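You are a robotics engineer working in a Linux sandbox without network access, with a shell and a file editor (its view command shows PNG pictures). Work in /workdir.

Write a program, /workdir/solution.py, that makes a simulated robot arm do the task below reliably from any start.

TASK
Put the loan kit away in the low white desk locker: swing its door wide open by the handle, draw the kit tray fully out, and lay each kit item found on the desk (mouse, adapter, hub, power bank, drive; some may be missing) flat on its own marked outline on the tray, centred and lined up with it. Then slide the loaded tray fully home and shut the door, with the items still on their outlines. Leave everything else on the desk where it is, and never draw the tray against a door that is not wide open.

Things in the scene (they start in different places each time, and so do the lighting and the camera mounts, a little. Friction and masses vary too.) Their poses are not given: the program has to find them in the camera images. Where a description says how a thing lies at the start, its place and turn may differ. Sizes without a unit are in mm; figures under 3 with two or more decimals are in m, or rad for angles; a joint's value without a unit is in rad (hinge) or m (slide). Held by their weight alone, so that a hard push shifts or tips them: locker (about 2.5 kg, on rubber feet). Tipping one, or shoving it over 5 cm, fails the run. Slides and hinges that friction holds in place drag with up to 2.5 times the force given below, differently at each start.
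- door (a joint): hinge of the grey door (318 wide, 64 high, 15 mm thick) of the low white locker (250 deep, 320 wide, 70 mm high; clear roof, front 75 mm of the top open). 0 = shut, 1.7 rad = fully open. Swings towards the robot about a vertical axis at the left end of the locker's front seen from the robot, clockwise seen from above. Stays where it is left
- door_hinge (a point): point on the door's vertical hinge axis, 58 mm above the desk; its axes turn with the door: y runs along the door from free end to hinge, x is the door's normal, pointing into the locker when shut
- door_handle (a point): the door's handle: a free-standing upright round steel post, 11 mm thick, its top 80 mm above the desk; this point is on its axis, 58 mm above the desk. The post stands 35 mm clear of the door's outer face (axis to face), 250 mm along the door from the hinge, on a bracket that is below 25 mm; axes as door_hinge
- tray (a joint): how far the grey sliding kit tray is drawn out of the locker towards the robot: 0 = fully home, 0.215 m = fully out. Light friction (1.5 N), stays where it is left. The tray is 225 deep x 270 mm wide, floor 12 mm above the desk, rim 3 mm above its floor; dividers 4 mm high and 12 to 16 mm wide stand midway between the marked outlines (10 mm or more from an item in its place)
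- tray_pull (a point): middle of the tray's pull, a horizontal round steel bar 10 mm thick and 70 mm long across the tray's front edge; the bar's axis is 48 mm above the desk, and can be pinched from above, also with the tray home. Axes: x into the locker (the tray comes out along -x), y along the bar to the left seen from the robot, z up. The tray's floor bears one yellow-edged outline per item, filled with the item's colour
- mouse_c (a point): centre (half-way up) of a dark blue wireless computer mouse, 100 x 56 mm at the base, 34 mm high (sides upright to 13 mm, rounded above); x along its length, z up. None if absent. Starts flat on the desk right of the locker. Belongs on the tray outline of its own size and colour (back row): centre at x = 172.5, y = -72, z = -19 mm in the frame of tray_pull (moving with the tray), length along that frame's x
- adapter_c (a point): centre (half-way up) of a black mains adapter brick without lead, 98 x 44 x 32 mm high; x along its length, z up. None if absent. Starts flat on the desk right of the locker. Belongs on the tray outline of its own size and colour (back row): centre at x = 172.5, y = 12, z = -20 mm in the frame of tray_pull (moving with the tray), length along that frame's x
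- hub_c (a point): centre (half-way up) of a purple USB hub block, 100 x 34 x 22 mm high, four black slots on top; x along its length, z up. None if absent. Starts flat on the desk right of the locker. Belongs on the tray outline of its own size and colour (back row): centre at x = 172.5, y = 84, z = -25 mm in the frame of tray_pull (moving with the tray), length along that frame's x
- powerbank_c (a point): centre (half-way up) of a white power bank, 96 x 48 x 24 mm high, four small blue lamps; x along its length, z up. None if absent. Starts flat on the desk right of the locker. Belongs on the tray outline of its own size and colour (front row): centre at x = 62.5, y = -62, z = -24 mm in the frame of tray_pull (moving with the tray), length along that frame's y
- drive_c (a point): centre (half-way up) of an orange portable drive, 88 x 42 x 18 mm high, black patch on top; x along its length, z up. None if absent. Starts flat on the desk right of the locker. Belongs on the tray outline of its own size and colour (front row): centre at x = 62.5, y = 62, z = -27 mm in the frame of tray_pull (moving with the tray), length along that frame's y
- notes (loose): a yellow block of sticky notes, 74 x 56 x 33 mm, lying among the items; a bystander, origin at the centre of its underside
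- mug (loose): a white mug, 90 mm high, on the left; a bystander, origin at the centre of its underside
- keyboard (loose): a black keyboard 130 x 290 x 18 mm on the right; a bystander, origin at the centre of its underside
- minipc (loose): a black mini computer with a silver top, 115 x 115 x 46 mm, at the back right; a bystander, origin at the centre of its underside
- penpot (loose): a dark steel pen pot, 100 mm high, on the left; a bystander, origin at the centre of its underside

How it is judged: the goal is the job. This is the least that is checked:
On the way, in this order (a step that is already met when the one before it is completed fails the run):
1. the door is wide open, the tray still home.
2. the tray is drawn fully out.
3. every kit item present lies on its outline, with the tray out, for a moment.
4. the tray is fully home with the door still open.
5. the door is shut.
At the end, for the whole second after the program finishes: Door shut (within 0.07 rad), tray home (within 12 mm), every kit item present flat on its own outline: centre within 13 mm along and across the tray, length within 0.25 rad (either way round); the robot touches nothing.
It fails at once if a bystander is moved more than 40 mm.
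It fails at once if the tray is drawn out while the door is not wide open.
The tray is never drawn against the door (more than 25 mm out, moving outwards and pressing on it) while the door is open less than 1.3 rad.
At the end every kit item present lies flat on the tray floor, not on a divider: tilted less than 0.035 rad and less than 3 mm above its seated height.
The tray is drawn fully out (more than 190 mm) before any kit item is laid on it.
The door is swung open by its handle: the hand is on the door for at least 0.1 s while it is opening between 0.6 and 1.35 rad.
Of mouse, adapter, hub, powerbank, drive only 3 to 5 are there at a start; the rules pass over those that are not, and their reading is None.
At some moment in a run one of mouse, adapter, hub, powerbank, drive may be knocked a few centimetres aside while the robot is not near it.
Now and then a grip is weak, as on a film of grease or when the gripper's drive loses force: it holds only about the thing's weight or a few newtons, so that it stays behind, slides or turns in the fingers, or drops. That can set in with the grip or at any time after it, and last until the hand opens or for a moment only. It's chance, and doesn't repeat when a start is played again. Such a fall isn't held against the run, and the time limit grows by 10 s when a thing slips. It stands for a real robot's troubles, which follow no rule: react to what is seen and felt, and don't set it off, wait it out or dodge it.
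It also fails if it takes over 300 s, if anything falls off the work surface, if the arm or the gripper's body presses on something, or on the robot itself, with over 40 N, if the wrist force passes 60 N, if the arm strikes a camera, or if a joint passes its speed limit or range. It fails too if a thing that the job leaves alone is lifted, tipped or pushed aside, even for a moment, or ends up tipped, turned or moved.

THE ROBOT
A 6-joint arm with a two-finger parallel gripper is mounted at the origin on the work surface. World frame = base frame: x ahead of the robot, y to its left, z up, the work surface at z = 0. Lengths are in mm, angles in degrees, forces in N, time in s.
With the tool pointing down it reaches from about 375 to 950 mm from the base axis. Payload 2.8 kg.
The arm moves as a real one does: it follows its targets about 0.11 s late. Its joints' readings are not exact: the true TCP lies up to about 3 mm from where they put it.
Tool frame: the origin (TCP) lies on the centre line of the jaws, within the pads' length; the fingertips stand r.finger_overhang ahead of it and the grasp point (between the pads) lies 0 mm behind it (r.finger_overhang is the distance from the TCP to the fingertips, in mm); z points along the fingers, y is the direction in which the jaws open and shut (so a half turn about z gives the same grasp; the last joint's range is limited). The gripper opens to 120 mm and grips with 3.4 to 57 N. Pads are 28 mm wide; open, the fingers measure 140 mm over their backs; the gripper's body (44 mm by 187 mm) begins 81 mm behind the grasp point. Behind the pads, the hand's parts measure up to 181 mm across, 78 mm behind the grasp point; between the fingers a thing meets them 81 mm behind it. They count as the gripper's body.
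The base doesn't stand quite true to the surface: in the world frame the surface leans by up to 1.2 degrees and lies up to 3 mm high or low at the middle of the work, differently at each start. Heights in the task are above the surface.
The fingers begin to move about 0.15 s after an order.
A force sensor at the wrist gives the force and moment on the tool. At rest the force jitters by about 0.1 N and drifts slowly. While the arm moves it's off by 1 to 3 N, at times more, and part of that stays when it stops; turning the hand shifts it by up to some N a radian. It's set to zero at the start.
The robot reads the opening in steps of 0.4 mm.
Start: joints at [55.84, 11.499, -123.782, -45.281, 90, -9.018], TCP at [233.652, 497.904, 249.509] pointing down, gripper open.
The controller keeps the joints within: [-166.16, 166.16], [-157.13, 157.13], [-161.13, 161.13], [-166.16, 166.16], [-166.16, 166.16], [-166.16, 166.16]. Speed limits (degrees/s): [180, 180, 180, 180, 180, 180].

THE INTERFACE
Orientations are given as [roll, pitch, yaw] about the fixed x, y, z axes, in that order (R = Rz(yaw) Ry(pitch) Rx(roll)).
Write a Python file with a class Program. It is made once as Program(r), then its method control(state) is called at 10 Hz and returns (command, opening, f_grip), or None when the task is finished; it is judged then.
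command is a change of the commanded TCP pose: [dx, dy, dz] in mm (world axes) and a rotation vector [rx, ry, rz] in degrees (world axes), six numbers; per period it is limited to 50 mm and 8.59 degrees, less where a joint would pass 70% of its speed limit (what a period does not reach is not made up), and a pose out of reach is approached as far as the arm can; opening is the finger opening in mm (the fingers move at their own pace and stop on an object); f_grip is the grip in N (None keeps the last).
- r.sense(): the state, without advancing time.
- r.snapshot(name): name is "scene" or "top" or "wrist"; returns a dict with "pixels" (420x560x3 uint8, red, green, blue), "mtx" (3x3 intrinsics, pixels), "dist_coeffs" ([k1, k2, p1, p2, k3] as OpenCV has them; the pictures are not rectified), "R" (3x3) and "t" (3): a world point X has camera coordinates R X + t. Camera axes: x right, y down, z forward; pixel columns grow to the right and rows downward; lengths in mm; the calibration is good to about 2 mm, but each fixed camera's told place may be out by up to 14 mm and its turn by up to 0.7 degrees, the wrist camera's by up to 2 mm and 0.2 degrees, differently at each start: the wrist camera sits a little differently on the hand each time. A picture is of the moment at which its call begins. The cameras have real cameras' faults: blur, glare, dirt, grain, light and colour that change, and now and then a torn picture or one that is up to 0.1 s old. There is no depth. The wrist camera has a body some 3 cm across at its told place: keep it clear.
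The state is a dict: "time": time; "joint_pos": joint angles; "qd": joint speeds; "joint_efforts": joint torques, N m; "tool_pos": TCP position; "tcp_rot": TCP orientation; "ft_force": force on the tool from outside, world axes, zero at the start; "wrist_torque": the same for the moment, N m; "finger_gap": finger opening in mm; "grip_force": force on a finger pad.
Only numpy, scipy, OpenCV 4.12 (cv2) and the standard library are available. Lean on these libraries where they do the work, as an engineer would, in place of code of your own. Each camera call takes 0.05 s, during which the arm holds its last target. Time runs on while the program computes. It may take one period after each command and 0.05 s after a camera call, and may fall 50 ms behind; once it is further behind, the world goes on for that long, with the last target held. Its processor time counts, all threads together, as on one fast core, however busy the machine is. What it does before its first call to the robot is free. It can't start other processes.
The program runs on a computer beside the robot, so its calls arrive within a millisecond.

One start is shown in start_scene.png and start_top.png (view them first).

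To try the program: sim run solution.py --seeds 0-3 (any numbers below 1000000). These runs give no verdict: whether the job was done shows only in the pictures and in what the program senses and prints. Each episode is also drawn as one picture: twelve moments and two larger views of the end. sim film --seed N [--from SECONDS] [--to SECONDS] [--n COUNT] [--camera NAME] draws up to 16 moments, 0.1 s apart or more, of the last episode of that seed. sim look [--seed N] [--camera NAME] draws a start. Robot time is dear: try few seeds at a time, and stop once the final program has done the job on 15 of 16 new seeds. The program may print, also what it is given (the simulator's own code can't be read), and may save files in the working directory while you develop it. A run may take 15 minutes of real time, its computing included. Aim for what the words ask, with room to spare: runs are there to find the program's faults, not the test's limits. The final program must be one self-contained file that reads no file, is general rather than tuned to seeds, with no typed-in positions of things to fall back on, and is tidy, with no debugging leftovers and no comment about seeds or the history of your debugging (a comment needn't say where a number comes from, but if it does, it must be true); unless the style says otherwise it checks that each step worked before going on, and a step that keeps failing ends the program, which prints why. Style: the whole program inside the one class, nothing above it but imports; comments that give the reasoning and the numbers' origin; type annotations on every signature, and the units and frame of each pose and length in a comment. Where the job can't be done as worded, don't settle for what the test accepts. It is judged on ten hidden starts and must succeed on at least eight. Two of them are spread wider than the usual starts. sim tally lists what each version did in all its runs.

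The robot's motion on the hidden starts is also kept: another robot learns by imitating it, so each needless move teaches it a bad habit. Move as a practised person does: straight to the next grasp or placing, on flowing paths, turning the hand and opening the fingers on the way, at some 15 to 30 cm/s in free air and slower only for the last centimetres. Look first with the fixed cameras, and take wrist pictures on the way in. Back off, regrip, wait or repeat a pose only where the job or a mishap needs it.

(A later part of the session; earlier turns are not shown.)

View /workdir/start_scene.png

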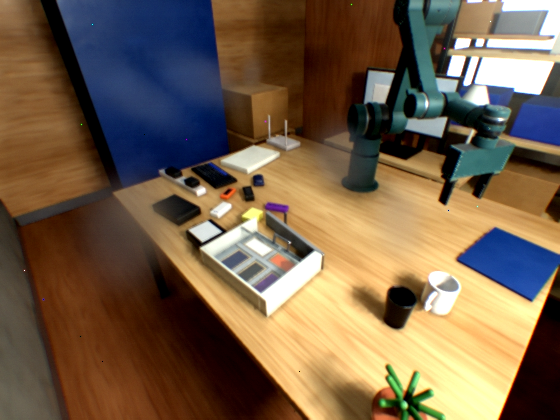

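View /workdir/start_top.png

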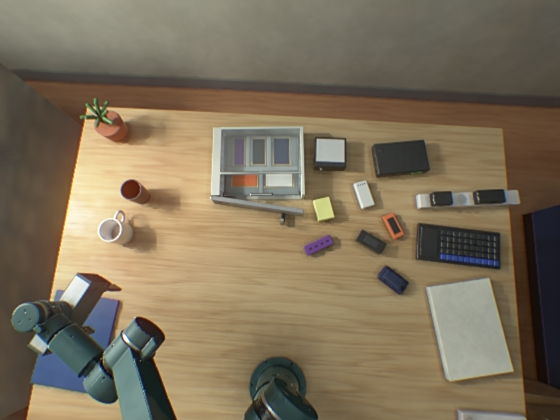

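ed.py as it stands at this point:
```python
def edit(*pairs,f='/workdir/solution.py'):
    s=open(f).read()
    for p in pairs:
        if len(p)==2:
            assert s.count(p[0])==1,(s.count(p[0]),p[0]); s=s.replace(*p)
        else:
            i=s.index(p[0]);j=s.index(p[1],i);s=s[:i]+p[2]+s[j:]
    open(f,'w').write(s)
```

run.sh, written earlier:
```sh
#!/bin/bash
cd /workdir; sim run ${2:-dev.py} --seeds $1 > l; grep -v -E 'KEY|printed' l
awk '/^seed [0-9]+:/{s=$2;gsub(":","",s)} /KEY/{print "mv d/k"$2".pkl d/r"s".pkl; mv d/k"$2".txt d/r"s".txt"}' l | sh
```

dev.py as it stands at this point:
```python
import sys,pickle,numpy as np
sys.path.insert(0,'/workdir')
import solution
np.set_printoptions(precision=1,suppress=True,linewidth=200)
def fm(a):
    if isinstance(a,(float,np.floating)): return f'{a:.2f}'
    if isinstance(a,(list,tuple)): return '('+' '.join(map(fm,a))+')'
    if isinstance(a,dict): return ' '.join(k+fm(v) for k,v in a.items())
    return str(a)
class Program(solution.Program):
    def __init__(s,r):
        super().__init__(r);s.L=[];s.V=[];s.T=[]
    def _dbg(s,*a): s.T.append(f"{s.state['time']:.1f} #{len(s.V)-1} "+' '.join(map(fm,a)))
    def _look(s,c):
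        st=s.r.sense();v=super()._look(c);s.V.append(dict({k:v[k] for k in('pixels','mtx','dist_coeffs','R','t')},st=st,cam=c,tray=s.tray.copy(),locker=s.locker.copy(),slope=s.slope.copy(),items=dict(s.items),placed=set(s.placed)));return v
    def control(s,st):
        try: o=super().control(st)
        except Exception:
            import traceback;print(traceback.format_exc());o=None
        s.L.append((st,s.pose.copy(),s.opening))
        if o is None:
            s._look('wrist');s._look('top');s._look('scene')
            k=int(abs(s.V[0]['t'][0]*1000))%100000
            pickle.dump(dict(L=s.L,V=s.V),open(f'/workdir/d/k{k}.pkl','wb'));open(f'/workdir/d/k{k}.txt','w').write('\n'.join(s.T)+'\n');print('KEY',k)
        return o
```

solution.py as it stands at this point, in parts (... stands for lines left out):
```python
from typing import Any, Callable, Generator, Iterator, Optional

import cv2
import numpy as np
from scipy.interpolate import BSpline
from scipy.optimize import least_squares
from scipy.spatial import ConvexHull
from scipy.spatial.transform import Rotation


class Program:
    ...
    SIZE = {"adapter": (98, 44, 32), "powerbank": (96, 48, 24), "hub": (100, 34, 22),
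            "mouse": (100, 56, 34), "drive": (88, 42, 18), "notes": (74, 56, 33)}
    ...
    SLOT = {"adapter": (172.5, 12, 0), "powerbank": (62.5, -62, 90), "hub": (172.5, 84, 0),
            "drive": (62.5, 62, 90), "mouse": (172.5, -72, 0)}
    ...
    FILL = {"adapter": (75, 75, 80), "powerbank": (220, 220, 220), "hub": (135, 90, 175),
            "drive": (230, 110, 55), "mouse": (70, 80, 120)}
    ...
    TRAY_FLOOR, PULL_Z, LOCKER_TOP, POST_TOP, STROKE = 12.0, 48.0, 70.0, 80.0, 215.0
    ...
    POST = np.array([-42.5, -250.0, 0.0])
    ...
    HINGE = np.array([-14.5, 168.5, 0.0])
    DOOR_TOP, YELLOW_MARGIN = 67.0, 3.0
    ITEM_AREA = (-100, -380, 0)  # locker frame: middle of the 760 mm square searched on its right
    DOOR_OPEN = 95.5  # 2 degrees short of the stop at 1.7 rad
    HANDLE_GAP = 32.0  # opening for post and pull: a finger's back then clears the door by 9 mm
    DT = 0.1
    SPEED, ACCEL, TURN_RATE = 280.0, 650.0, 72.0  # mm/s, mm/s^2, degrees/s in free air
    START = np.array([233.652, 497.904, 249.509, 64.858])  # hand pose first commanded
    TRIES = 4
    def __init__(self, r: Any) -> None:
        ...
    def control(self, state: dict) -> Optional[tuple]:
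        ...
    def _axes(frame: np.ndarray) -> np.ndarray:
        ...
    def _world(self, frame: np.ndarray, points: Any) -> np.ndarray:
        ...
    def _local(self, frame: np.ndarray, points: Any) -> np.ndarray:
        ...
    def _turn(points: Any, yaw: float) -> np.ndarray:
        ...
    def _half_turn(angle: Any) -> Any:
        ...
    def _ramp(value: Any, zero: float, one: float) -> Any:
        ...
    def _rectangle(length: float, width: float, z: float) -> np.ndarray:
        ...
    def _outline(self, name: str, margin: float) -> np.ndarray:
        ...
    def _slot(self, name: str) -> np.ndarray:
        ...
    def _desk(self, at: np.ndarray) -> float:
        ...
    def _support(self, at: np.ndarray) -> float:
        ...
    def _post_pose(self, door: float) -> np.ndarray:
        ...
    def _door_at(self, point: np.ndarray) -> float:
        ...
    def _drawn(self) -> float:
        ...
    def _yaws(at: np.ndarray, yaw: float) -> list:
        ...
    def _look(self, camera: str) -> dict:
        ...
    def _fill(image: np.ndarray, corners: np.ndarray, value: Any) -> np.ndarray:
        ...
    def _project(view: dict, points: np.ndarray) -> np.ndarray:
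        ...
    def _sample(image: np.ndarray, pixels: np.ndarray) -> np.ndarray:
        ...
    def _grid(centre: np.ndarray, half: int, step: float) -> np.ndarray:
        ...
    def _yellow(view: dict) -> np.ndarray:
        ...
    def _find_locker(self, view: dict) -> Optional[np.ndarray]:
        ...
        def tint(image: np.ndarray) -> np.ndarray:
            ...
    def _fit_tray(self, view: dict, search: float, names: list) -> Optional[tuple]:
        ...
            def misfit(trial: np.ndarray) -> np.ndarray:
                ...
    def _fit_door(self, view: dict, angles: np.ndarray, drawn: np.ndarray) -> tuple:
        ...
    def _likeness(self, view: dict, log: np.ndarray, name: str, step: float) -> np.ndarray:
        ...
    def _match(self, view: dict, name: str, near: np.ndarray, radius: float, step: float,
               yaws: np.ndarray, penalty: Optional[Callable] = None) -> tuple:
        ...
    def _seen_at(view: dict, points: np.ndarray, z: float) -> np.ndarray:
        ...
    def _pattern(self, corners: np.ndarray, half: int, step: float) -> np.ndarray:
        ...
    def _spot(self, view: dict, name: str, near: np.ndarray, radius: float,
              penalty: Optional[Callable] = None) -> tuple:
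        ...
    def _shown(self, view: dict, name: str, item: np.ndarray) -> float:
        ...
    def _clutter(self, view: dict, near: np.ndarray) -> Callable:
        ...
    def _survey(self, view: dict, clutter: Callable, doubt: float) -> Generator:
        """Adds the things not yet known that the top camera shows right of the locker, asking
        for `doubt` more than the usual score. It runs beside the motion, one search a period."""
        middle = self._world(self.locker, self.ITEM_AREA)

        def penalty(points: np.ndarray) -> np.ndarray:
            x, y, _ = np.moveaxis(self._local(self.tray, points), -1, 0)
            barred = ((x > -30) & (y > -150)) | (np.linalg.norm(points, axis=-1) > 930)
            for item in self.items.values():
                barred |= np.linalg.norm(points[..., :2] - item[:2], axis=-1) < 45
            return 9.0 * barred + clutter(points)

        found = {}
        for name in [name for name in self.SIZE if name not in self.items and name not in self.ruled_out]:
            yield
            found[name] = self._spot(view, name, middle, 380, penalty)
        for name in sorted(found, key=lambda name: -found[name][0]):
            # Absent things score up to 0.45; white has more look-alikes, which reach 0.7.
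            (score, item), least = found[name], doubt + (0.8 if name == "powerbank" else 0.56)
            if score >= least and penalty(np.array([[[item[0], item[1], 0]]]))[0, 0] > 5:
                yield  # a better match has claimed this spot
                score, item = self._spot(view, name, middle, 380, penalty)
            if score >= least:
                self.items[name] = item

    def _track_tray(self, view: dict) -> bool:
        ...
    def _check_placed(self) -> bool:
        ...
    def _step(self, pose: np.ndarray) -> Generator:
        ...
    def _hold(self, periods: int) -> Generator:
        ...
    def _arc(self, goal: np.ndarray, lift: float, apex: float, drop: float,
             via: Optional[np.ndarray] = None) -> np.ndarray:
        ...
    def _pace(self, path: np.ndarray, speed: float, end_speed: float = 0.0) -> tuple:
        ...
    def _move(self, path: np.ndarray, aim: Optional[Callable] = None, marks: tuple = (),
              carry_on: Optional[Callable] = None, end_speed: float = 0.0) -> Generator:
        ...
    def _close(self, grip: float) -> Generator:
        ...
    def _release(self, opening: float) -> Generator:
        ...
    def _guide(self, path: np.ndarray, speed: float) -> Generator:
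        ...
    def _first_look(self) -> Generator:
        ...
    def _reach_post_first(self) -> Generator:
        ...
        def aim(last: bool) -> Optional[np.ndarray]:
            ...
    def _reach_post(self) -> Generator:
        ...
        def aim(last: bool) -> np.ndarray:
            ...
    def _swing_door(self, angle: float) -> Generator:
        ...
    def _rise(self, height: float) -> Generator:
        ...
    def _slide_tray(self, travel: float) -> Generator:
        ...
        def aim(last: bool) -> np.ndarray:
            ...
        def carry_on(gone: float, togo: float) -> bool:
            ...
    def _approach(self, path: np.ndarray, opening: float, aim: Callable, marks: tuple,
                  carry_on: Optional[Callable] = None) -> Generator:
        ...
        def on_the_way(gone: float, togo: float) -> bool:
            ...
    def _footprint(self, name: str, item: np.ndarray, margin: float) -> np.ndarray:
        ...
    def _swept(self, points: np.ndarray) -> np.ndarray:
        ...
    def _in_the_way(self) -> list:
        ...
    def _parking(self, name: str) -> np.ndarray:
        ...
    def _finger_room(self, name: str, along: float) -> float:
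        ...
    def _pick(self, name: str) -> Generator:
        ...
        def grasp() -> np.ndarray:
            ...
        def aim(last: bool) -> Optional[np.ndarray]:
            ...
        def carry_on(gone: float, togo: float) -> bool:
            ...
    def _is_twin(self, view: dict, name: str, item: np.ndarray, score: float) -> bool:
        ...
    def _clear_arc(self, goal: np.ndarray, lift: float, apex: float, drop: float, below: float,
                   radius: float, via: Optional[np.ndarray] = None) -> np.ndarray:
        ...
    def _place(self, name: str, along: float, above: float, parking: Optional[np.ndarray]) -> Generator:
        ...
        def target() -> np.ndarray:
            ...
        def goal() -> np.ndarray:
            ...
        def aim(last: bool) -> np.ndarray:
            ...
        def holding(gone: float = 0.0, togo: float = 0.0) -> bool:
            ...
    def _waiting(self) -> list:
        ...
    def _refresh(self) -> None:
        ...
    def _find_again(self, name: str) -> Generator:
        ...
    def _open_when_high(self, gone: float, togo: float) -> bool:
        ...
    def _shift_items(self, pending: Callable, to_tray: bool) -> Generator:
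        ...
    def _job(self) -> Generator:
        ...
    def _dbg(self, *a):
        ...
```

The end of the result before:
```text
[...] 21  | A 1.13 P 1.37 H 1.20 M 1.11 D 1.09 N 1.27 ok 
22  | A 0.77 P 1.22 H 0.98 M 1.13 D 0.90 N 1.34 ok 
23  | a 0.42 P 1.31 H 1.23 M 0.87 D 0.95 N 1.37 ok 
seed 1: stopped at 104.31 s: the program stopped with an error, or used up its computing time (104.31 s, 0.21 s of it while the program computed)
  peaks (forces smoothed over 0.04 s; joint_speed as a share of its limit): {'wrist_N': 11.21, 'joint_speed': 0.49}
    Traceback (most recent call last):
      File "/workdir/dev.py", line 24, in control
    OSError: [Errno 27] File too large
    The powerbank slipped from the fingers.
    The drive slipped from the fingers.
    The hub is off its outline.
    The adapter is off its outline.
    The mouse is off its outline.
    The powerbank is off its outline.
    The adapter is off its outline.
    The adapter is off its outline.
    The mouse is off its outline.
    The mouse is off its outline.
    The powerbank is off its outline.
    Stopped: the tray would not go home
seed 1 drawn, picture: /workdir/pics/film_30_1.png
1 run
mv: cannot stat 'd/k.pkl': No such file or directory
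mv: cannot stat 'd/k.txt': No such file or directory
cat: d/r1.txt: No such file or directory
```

```bash
cd /workdir; ls -la d/k*; rm d/k*; python3 - <<'E'
from ed import edit
edit(("{k:v[k] for k in('pixels','mtx','dist_coeffs','R','t')},","{k:v[k] for k in('pixels','mtx','dist_coeffs','R','t')},"),
("            pickle.dump(","            import cv2\n            for v in s.V: v['pixels']=cv2.imencode('.jpg',v['pixels'],[1,93,cv2.IMWRITE_JPEG_SAMPLING_FACTOR,cv2.IMWRITE_JPEG_SAMPLING_FACTOR_444])[1]\n            pickle.dump("),f='dev.py')
edit(('''# Absent things score up to 0.45; white has more look-alikes, which reach 0.7.''','# Absent things score up to 0.4; the look-alikes of black and white reach 0.6 and 0.7.'),('(0.8 if name == "powerbank" else 0.56)','{"powerbank": 0.85, "adapter": 0.68}.get(name, 0.5)'))
E
cat >> u.py <<'E'
def RUN(s):
    d=L(f'r{s}')
    for v in d['V']: v['pixels']=cv2.imdecode(v['pixels'],1)
    return d
def restore(c):
    from solution import Program
    P=Program(None)
    for k in('tray','locker','slope','items','placed'): setattr(P,k,c[k].copy())
    P.pose=np.r_[c['st']['tool_pos'],c['st']['tcp_rot'][2]];P.state=c['st']
    return P,view(P,c,c['cam'])
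def show(s,idx,n=3,draw=True):
    V=RUN(s)['V'];ims=[]
    for i in idx:
        P,v=restore(V[i]);im=np.ascontiguousarray(v['pixels'][...,::-1])
        if draw and V[i]['cam']=='wrist':
            for k,p in P.items.items():
                if P._shown(v,k,p)>.3: sc,q=P._spot(v,k,p,40);drawitem(P,v,im,k,q,sc)
        cv2.putText(im,f"#{i} t={V[i]['st']['time']:.1f}",(5,410),0,.6,(255,255,255));ims.append(im)
    mont(ims,n)
E
./run.sh 1; cat d/r1.txt
```

View /workdir/pics/film_30_1.png

```text
-rw-r--r-- 1 agent agent 67108864 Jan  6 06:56 d/k40565.pkl
seed 1: ran (87.4 s, 0.4 s of it while the program computed)
  peaks (forces smoothed over 0.04 s; joint_speed as a share of its limit): {'wrist_N': 16.34, 'joint_speed': 0.5}
    The mouse is off its outline.
    The hub is off its outline.
    The adapter is off its outline.
    The hub is off its outline.
    Put away: adapter, drive, hub, mouse, powerbank.
seed 1 drawn, picture: /workdir/pics/film_31_1.png
1 run
1.6 #1 first ([597.7 220.9  -1.    0.3   0.2  11. ] 94) ((3.50 1.00))
1.8 #2 first ([596.6 220.7   0.7   0.4   0.3  11.2] 112) ((3.75 2.00))
2.0 #3 first ([596.8 219.2  -1.6   0.3  -0.   11.2] 132) ((3.50 1.00))
2.3 #4 first ([595.8 218.3  -1.3  -0.1   0.1  11.3] 115) ((4.00 3.00))
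2.5 #5 first ([594.6 218.5   1.9   0.5   0.5  11.3] 94) ((3.75 2.00))
3.6 #5 post [ 0.9  1.1 -0.2] [ 0.2 -0.   0.4]
6.4 #5 guide [-0.1  0.3  1.5  0. ] 0.55 2.86 10.64
6.4 #5 door now 95.15 [ 6.5 -0.5 -3.5]
6.6 #5 items adapter[ 642.1 -296.7   62. ] powerbank[ 309.1 -376.7    4. ] notes[ 565.6 -135.2   14. ] hub[ 555.1 -246.7  170. ] mouse[ 443.6 -353.7   -4. ] drive[ 447.1 -213.2  100. ] [  8.2 -11.7   0. ]
8.2 #6 pull [ 3.2 -0.5  0. ]
8.4 #7 pull [ 3.2 -0.5  0. ]
9.6 #7 bar [-14.2  -1.8  12.8] [-0.8 -0.  -0.3]
10.1 #7 stop 139.17 (17.74 16.86 17.81 18.39)
10.2 #7 guide [ 0.   0.  -2.1  0. ] 16.86 18.39 9.54
10.2 #7 drawn 45.14 [-8.3  2.7 17.8]
11.4 #8 pull [-32.6  -0.9   0.1]
11.7 #9 pull [-32.6  -0.9   0.1]
12.8 #9 bar [-3.4  0.5  1.7] [-0.1 -0.2 -0. ]
14.6 #9 guide [ 0.   0.6 -0.8  0. ] 4.64 6.71 9.54
14.6 #9 drawn 212.13 [0.5 5.9 2.5]
14.8 #10 refresh adapter 1.26 [ 642.1 -298.2   62. ] [ 642.1 -296.7   62. ]
16.8 #11 aim adapter 0.83 [ 648.1 -298.7   56. ] 0.66 [ 642.1 -298.2   62. ]
17.1 #12 aim adapter 1.51 [ 655.1 -303.2   64. ] 1.00 [ 642.1 -298.2   62. ]
17.3 #13 aim adapter 1.34 [ 655.1 -304.2   62. ] 0.94 [ 655.1 -303.2 -116. ]
17.4 #14 aim adapter 1.39 [ 655.1 -302.7   62. ] 0.94 [ 655.1 -304.2 -118. ]
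18.3 #14 pick adapter done -0.00 10 [-0.6  2.1  0. ]
18.6 #14 closed 44.04 24.93 [-0.8  1.7 -0.7] [-0.1 -0.3  0.1]
21.2 #15 slot True [-214.1   -0.4    0.1]
22.6 #15 place adapter done -0.89 [-1.7 -0.2  4.5] [1.  0.4 2.3] 44.04
22.6 #16 refresh powerbank 1.24 [ 309.1 -376.7    4. ] [ 309.1 -376.7    4. ]
23.3 #17 check adapter 0.99 [3.8 3.8 0. ] 0.00
25.2 #18 aim powerbank 1.16 [ 313.1 -384.7    4. ] 0.81 [ 309.1 -376.7    4. ]
25.5 #19 aim powerbank 0.85 [ 313.1 -383.7    4. ] 0.59 [ 313.1 -384.7    4. ]
25.6 #20 aim powerbank 0.93 [ 311.6 -383.7    4. ] 0.57 [ 313.1 -384.7    4. ]
25.8 #21 aim powerbank 1.26 [ 311.6 -382.2    4. ] 0.82 [ 313.1 -384.7    4. ]
26.6 #21 pick powerbank done 0.00 10 [-1.  -0.   0.4]
26.9 #21 closed 48.08 24.95 [-0.7  0.3  1. ] [ 0.2 -0.2  0.5]
29.4 #22 slot False [-214.1   -0.4    0.1]
30.7 #22 place powerbank done -3.32 [-1.8  1.3  1.9] [ 0.8 -0.1  1.9] 48.08
30.8 #23 refresh hub 1.23 [ 553.6 -246.7  170. ] [ 555.1 -246.7  170. ]
31.4 #24 check powerbank 0.81 [7.9 6.2 0. ] 0.00
32.5 #25 aim hub 1.18 [ 564.6 -251.2   -8. ] 0.75 [ 553.6 -246.7  170. ]
32.8 #26 aim hub 1.59 [ 564.6 -251.2  172. ] 1.00 [ 564.6 -251.2   -8. ]
32.9 #27 aim hub 1.47 [ 563.1 -251.2  172. ] 0.95 [ 564.6 -251.2   -8. ]
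33.1 #28 aim hub 1.39 [ 560.6 -250.2  170. ] 0.95 [ 564.6 -251.2   -8. ]
33.9 #28 pick hub done -0.00 10 [-1.2 -0.1  0.1]
34.2 #28 closed 33.76 24.99 [-1.2 -0.   0.5] [ 0.2 -0.1  0.4]
36.6 #29 slot True [-210.5   -0.1    0.1]
37.8 #29 place hub done 0.17 [-1.6 -0.3  6.2] [1.5 0.7 3. ] 33.76
37.9 #30 refresh drive 1.05 [ 447.1 -213.2  100. ] [ 447.1 -213.2  100. ]
38.5 #31 check adapter 0.58 [7.6 0.  0. ] 0.00
38.5 #31 check hub 0.94 [0.6 2.9 0. ] 0.00
40.0 #32 aim drive 0.21 [ 453.6 -119.2   90. ] 1.00 [ 447.1 -213.2  100. ]
40.3 #33 aim drive 1.07 [ 451.1 -218.7  100. ] 0.78 [ 447.1 -213.2  100. ]
40.5 #34 aim drive 1.38 [ 451.1 -220.2  100. ] 0.92 [ 451.1 -218.7  100. ]
40.6 #35 aim drive 1.48 [ 451.1 -220.2  100. ] 1.00 [ 451.1 -220.2  100. ]
41.5 #35 pick drive done 0.00 10 [-0.1  0.1  1.6]
41.8 #35 closed 41.84 24.87 [0.2 0.8 0.9] [0.3 0.1 0.4]
44.0 #36 slot True [-211.8   -1.5    0.1]
45.1 #36 place drive done -0.84 [0.1 0.6 1.9] [0.8 0.3 2. ] 41.84
45.2 #37 refresh mouse 1.11 [ 441.1 -353.7   -2. ] [ 443.6 -353.7   -4. ]
45.9 #38 check drive 0.83 [4.1 2.4 0. ] 0.00
45.9 #38 check hub 0.72 [3.5 2.4 0. ] 0.00
47.6 #39 aim mouse 1.45 [ 449.1 -361.7   -2. ] 0.96 [ 441.1 -353.7   -2. ]
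48.0 #40 aim mouse 1.10 [ 447.6 -358.7   -2. ] 0.72 [ 449.1 -361.7   -2. ]
48.1 #41 aim mouse 1.22 [ 447.6 -358.7    0. ] 0.76 [ 447.6 -358.7   -2. ]
48.2 #42 aim mouse 1.31 [ 446.1 -358.7   -2. ] 0.85 [ 447.6 -358.7   -2. ]
49.1 #42 pick mouse done 0.00 10 [-0.7 -0.6  0.4]
49.4 #42 closed 55.78 24.98 [-0.6  0.1  0.4] [ 0.2 -0.1  0.3]
51.8 #43 slot False [-211.8   -1.5    0.1]
53.0 #43 place mouse done -1.25 [-2.3  0.1  6. ] [1.5 0.3 2.7] 55.78
53.8 #45 check mouse 0.86 [9.1 7.4 0. ] 0.00
53.8 #46 check mouse 0.83 [10.9  8.5  0. ] 0.70
54.1 #47 aim mouse 0.63 [607.5 133.8 102. ] 1.00 [582.5 149.8  12. ]
54.6 #48 aim mouse 0.82 [581.  149.8  12. ] 0.93 [582.5 149.8  12. ]
54.8 #49 check hub 0.95 [ 7.7 15.3  0. ] 0.00
54.8 #50 check hub 0.93 [ 9.1 15.6  0. ] 1.30
55.1 #50 pick mouse given up 0.00 10 [-3.1 -0.2  0.1]
55.1 #51 aim mouse 0.77 [583.5 149.3  12. ] 1.00 [581.  149.8  12. ]
55.5 #52 aim mouse 0.77 [582.  150.3  12. ] 1.00 [583.5 149.3  12. ]
55.9 #54 aim mouse 0.77 [582.  150.3  12. ] 1.00 [582.  150.3  12. ]
56.1 #55 aim mouse 0.79 [583.5 150.3  12. ] 1.00 [582.  150.3  12. ]
57.0 #55 pick mouse done 0.00 10 [-0.9  0.2  0.6]
57.2 #55 closed 55.78 24.98 [-0.9 -0.8 -0.3] [ 0.3 -0.6  0.2]
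58.0 #56 slot True [-211.4   -1.     0.1]
59.1 #56 place mouse done 0.06 [-2.6 -0.5  7.9] [1.5 0.1 2.9] 55.78
59.2 #57 refresh hub 0.65 [528.9 330.8  10. ] [554.9 278.8  10. ]
59.9 #58 check mouse 0.90 [6.2 7.4 0. ] 0.00
60.1 #59 aim hub 0.90 [554.9 278.8  12. ] 1.00 [554.9 278.8  10. ]
60.5 #60 aim hub 1.28 [529.4 321.8  12. ] 0.97 [554.9 278.8  12. ]
60.6 #61 aim hub 0.99 [545.4 324.3  12. ] 0.91 [529.4 321.8  12. ]
60.8 #62 aim hub 0.80 [545.4 324.3  12. ] 0.85 [545.4 321.8  12. ]
61.6 #62 pick hub done -8.00 4 [-0.8 -0.5  0. ]
61.9 #62 closed 33.76 25.00 [ 1.1 -4.1  0.9] [ 0.7 -1.6  0.2]
62.7 #63 slot False [-211.4   -1.     0.1]
63.8 #63 place hub done -0.10 [-1.4 -0.5  2.2] [0.  0.1 1.5] 33.76
64.6 #65 check adapter 0.60 [8.8 1.8 0. ] 0.00
64.6 #66 check adapter 0.68 [8.5 3.2 0. ] 0.70
64.6 #66 check hub 0.82 [12.9  4.1  0. ] 0.00
64.6 #67 check hub 0.83 [12.9  4.1  0. ] 0.70
64.6 #67 check mouse 0.92 [2.6 2.1 0. ] 0.00
65.1 #68 aim adapter 0.72 [555.8 231.3  12. ] 1.00 [566.3 220.8  12. ]
65.5 #69 aim adapter 0.75 [555.8 231.3  12. ] 1.00 [555.8 231.3  12. ]
65.6 #70 check mouse 0.84 [2.9 8.2 0. ] 0.00
65.6 #70 check powerbank 0.71 [6.5 1.8 0. ] 0.00
65.8 #71 aim adapter 0.81 [566.3 231.3  12. ] 0.96 [555.8 231.3  12. ]
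65.9 #72 aim adapter 0.84 [558.8 229.8  12. ] 1.00 [555.8 231.3  12. ]
66.8 #72 pick adapter done 0.00 10 [-0.9  0.5  0.6]
67.0 #72 closed 44.04 25.00 [-0.7 -1.2  0.1] [ 0.2 -0.4  0.3]
67.8 #73 slot False [-211.4   -1.     0.1]
68.9 #73 place adapter done -0.03 [-2.5 -0.6  5.2] [1.5 0.1 2.8] 44.04
69.0 #74 refresh hub 0.22 [519.2 369.4   6. ] [529.7 294.4  12. ]
69.7 #75 check adapter 0.90 [7.1 4.7 0. ] 0.00
69.7 #75 check mouse 0.77 [4.1 2.4 0. ] 0.00
69.8 #76 aim hub 0.62 [552.2 296.9   6. ] 0.78 [529.7 294.4  12. ]
70.0 #77 aim hub 0.56 [498.7 379.4  10. ] 1.00 [529.7 294.4  12. ]
70.3 #78 aim hub 0.92 [528.7 294.4  12. ] 1.00 [529.7 294.4  12. ]
70.5 #79 aim hub 0.93 [528.7 294.4  12. ] 1.00 [528.7 294.4  12. ]
71.3 #79 pick hub done 0.00 10 [-1.2 -0.5  0.6]
71.6 #79 closed 33.76 24.92 [ 0.1 -0.4  0.4] [0.1 0.3 0.3]
72.3 #80 slot False [-211.4   -1.     0.1]
73.5 #80 place hub done -0.36 [-1.4  0.1  3.6] [1.1 0.5 2.4] 33.76
74.2 #82 check adapter 0.54 [6.5 1.8 0. ] 0.00
74.2 #82 check hub 0.89 [3.8 3.8 0. ] 0.00
74.7 #83 check adapter 0.73 [7.6 7.7 0. ] 0.00
74.7 #83 check hub 0.89 [5.3 3.5 0. ] 0.00
74.7 #83 check mouse 0.86 [4.4 8.5 0. ] 0.00
74.7 #83 check powerbank 0.77 [5.3 3.5 0. ] 0.00
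75.1 #84 check adapter 0.94 [7.4 6.2 0. ] 0.00
75.1 #84 check drive 0.71 [1.2 9.4 0. ] 0.00
75.1 #84 check hub 0.95 [7.1 4.7 0. ] 0.00
75.1 #84 check powerbank 0.80 [0.6 2.9 0. ] 0.00
75.5 #85 pull [-211.4   -1.     0.1]
75.7 #86 pull [-211.4   -1.     0.1]
76.9 #86 bar [0.3 1.  0.1] [ 0.7 -0.   0.7]
78.9 #86 guide [ 0.  -0.6  0.6  0. ] 4.29 6.64 9.54
78.9 #86 drawn 2.62 [-2.9 -3.8 -2.7]
80.7 #87 door (95.15 95.65)
80.8 #88 door (95.15 95.65 95.90)
82.0 #88 post [ 0.1  0.1 -0.9] [0.7 0.1 0.4]
84.9 #88 guide [ 0.3 -3.7  2.1  0. ] 1.17 4.06 10.64
84.9 #88 door now 1.31 [-0.3 -5.  -3.7]
```

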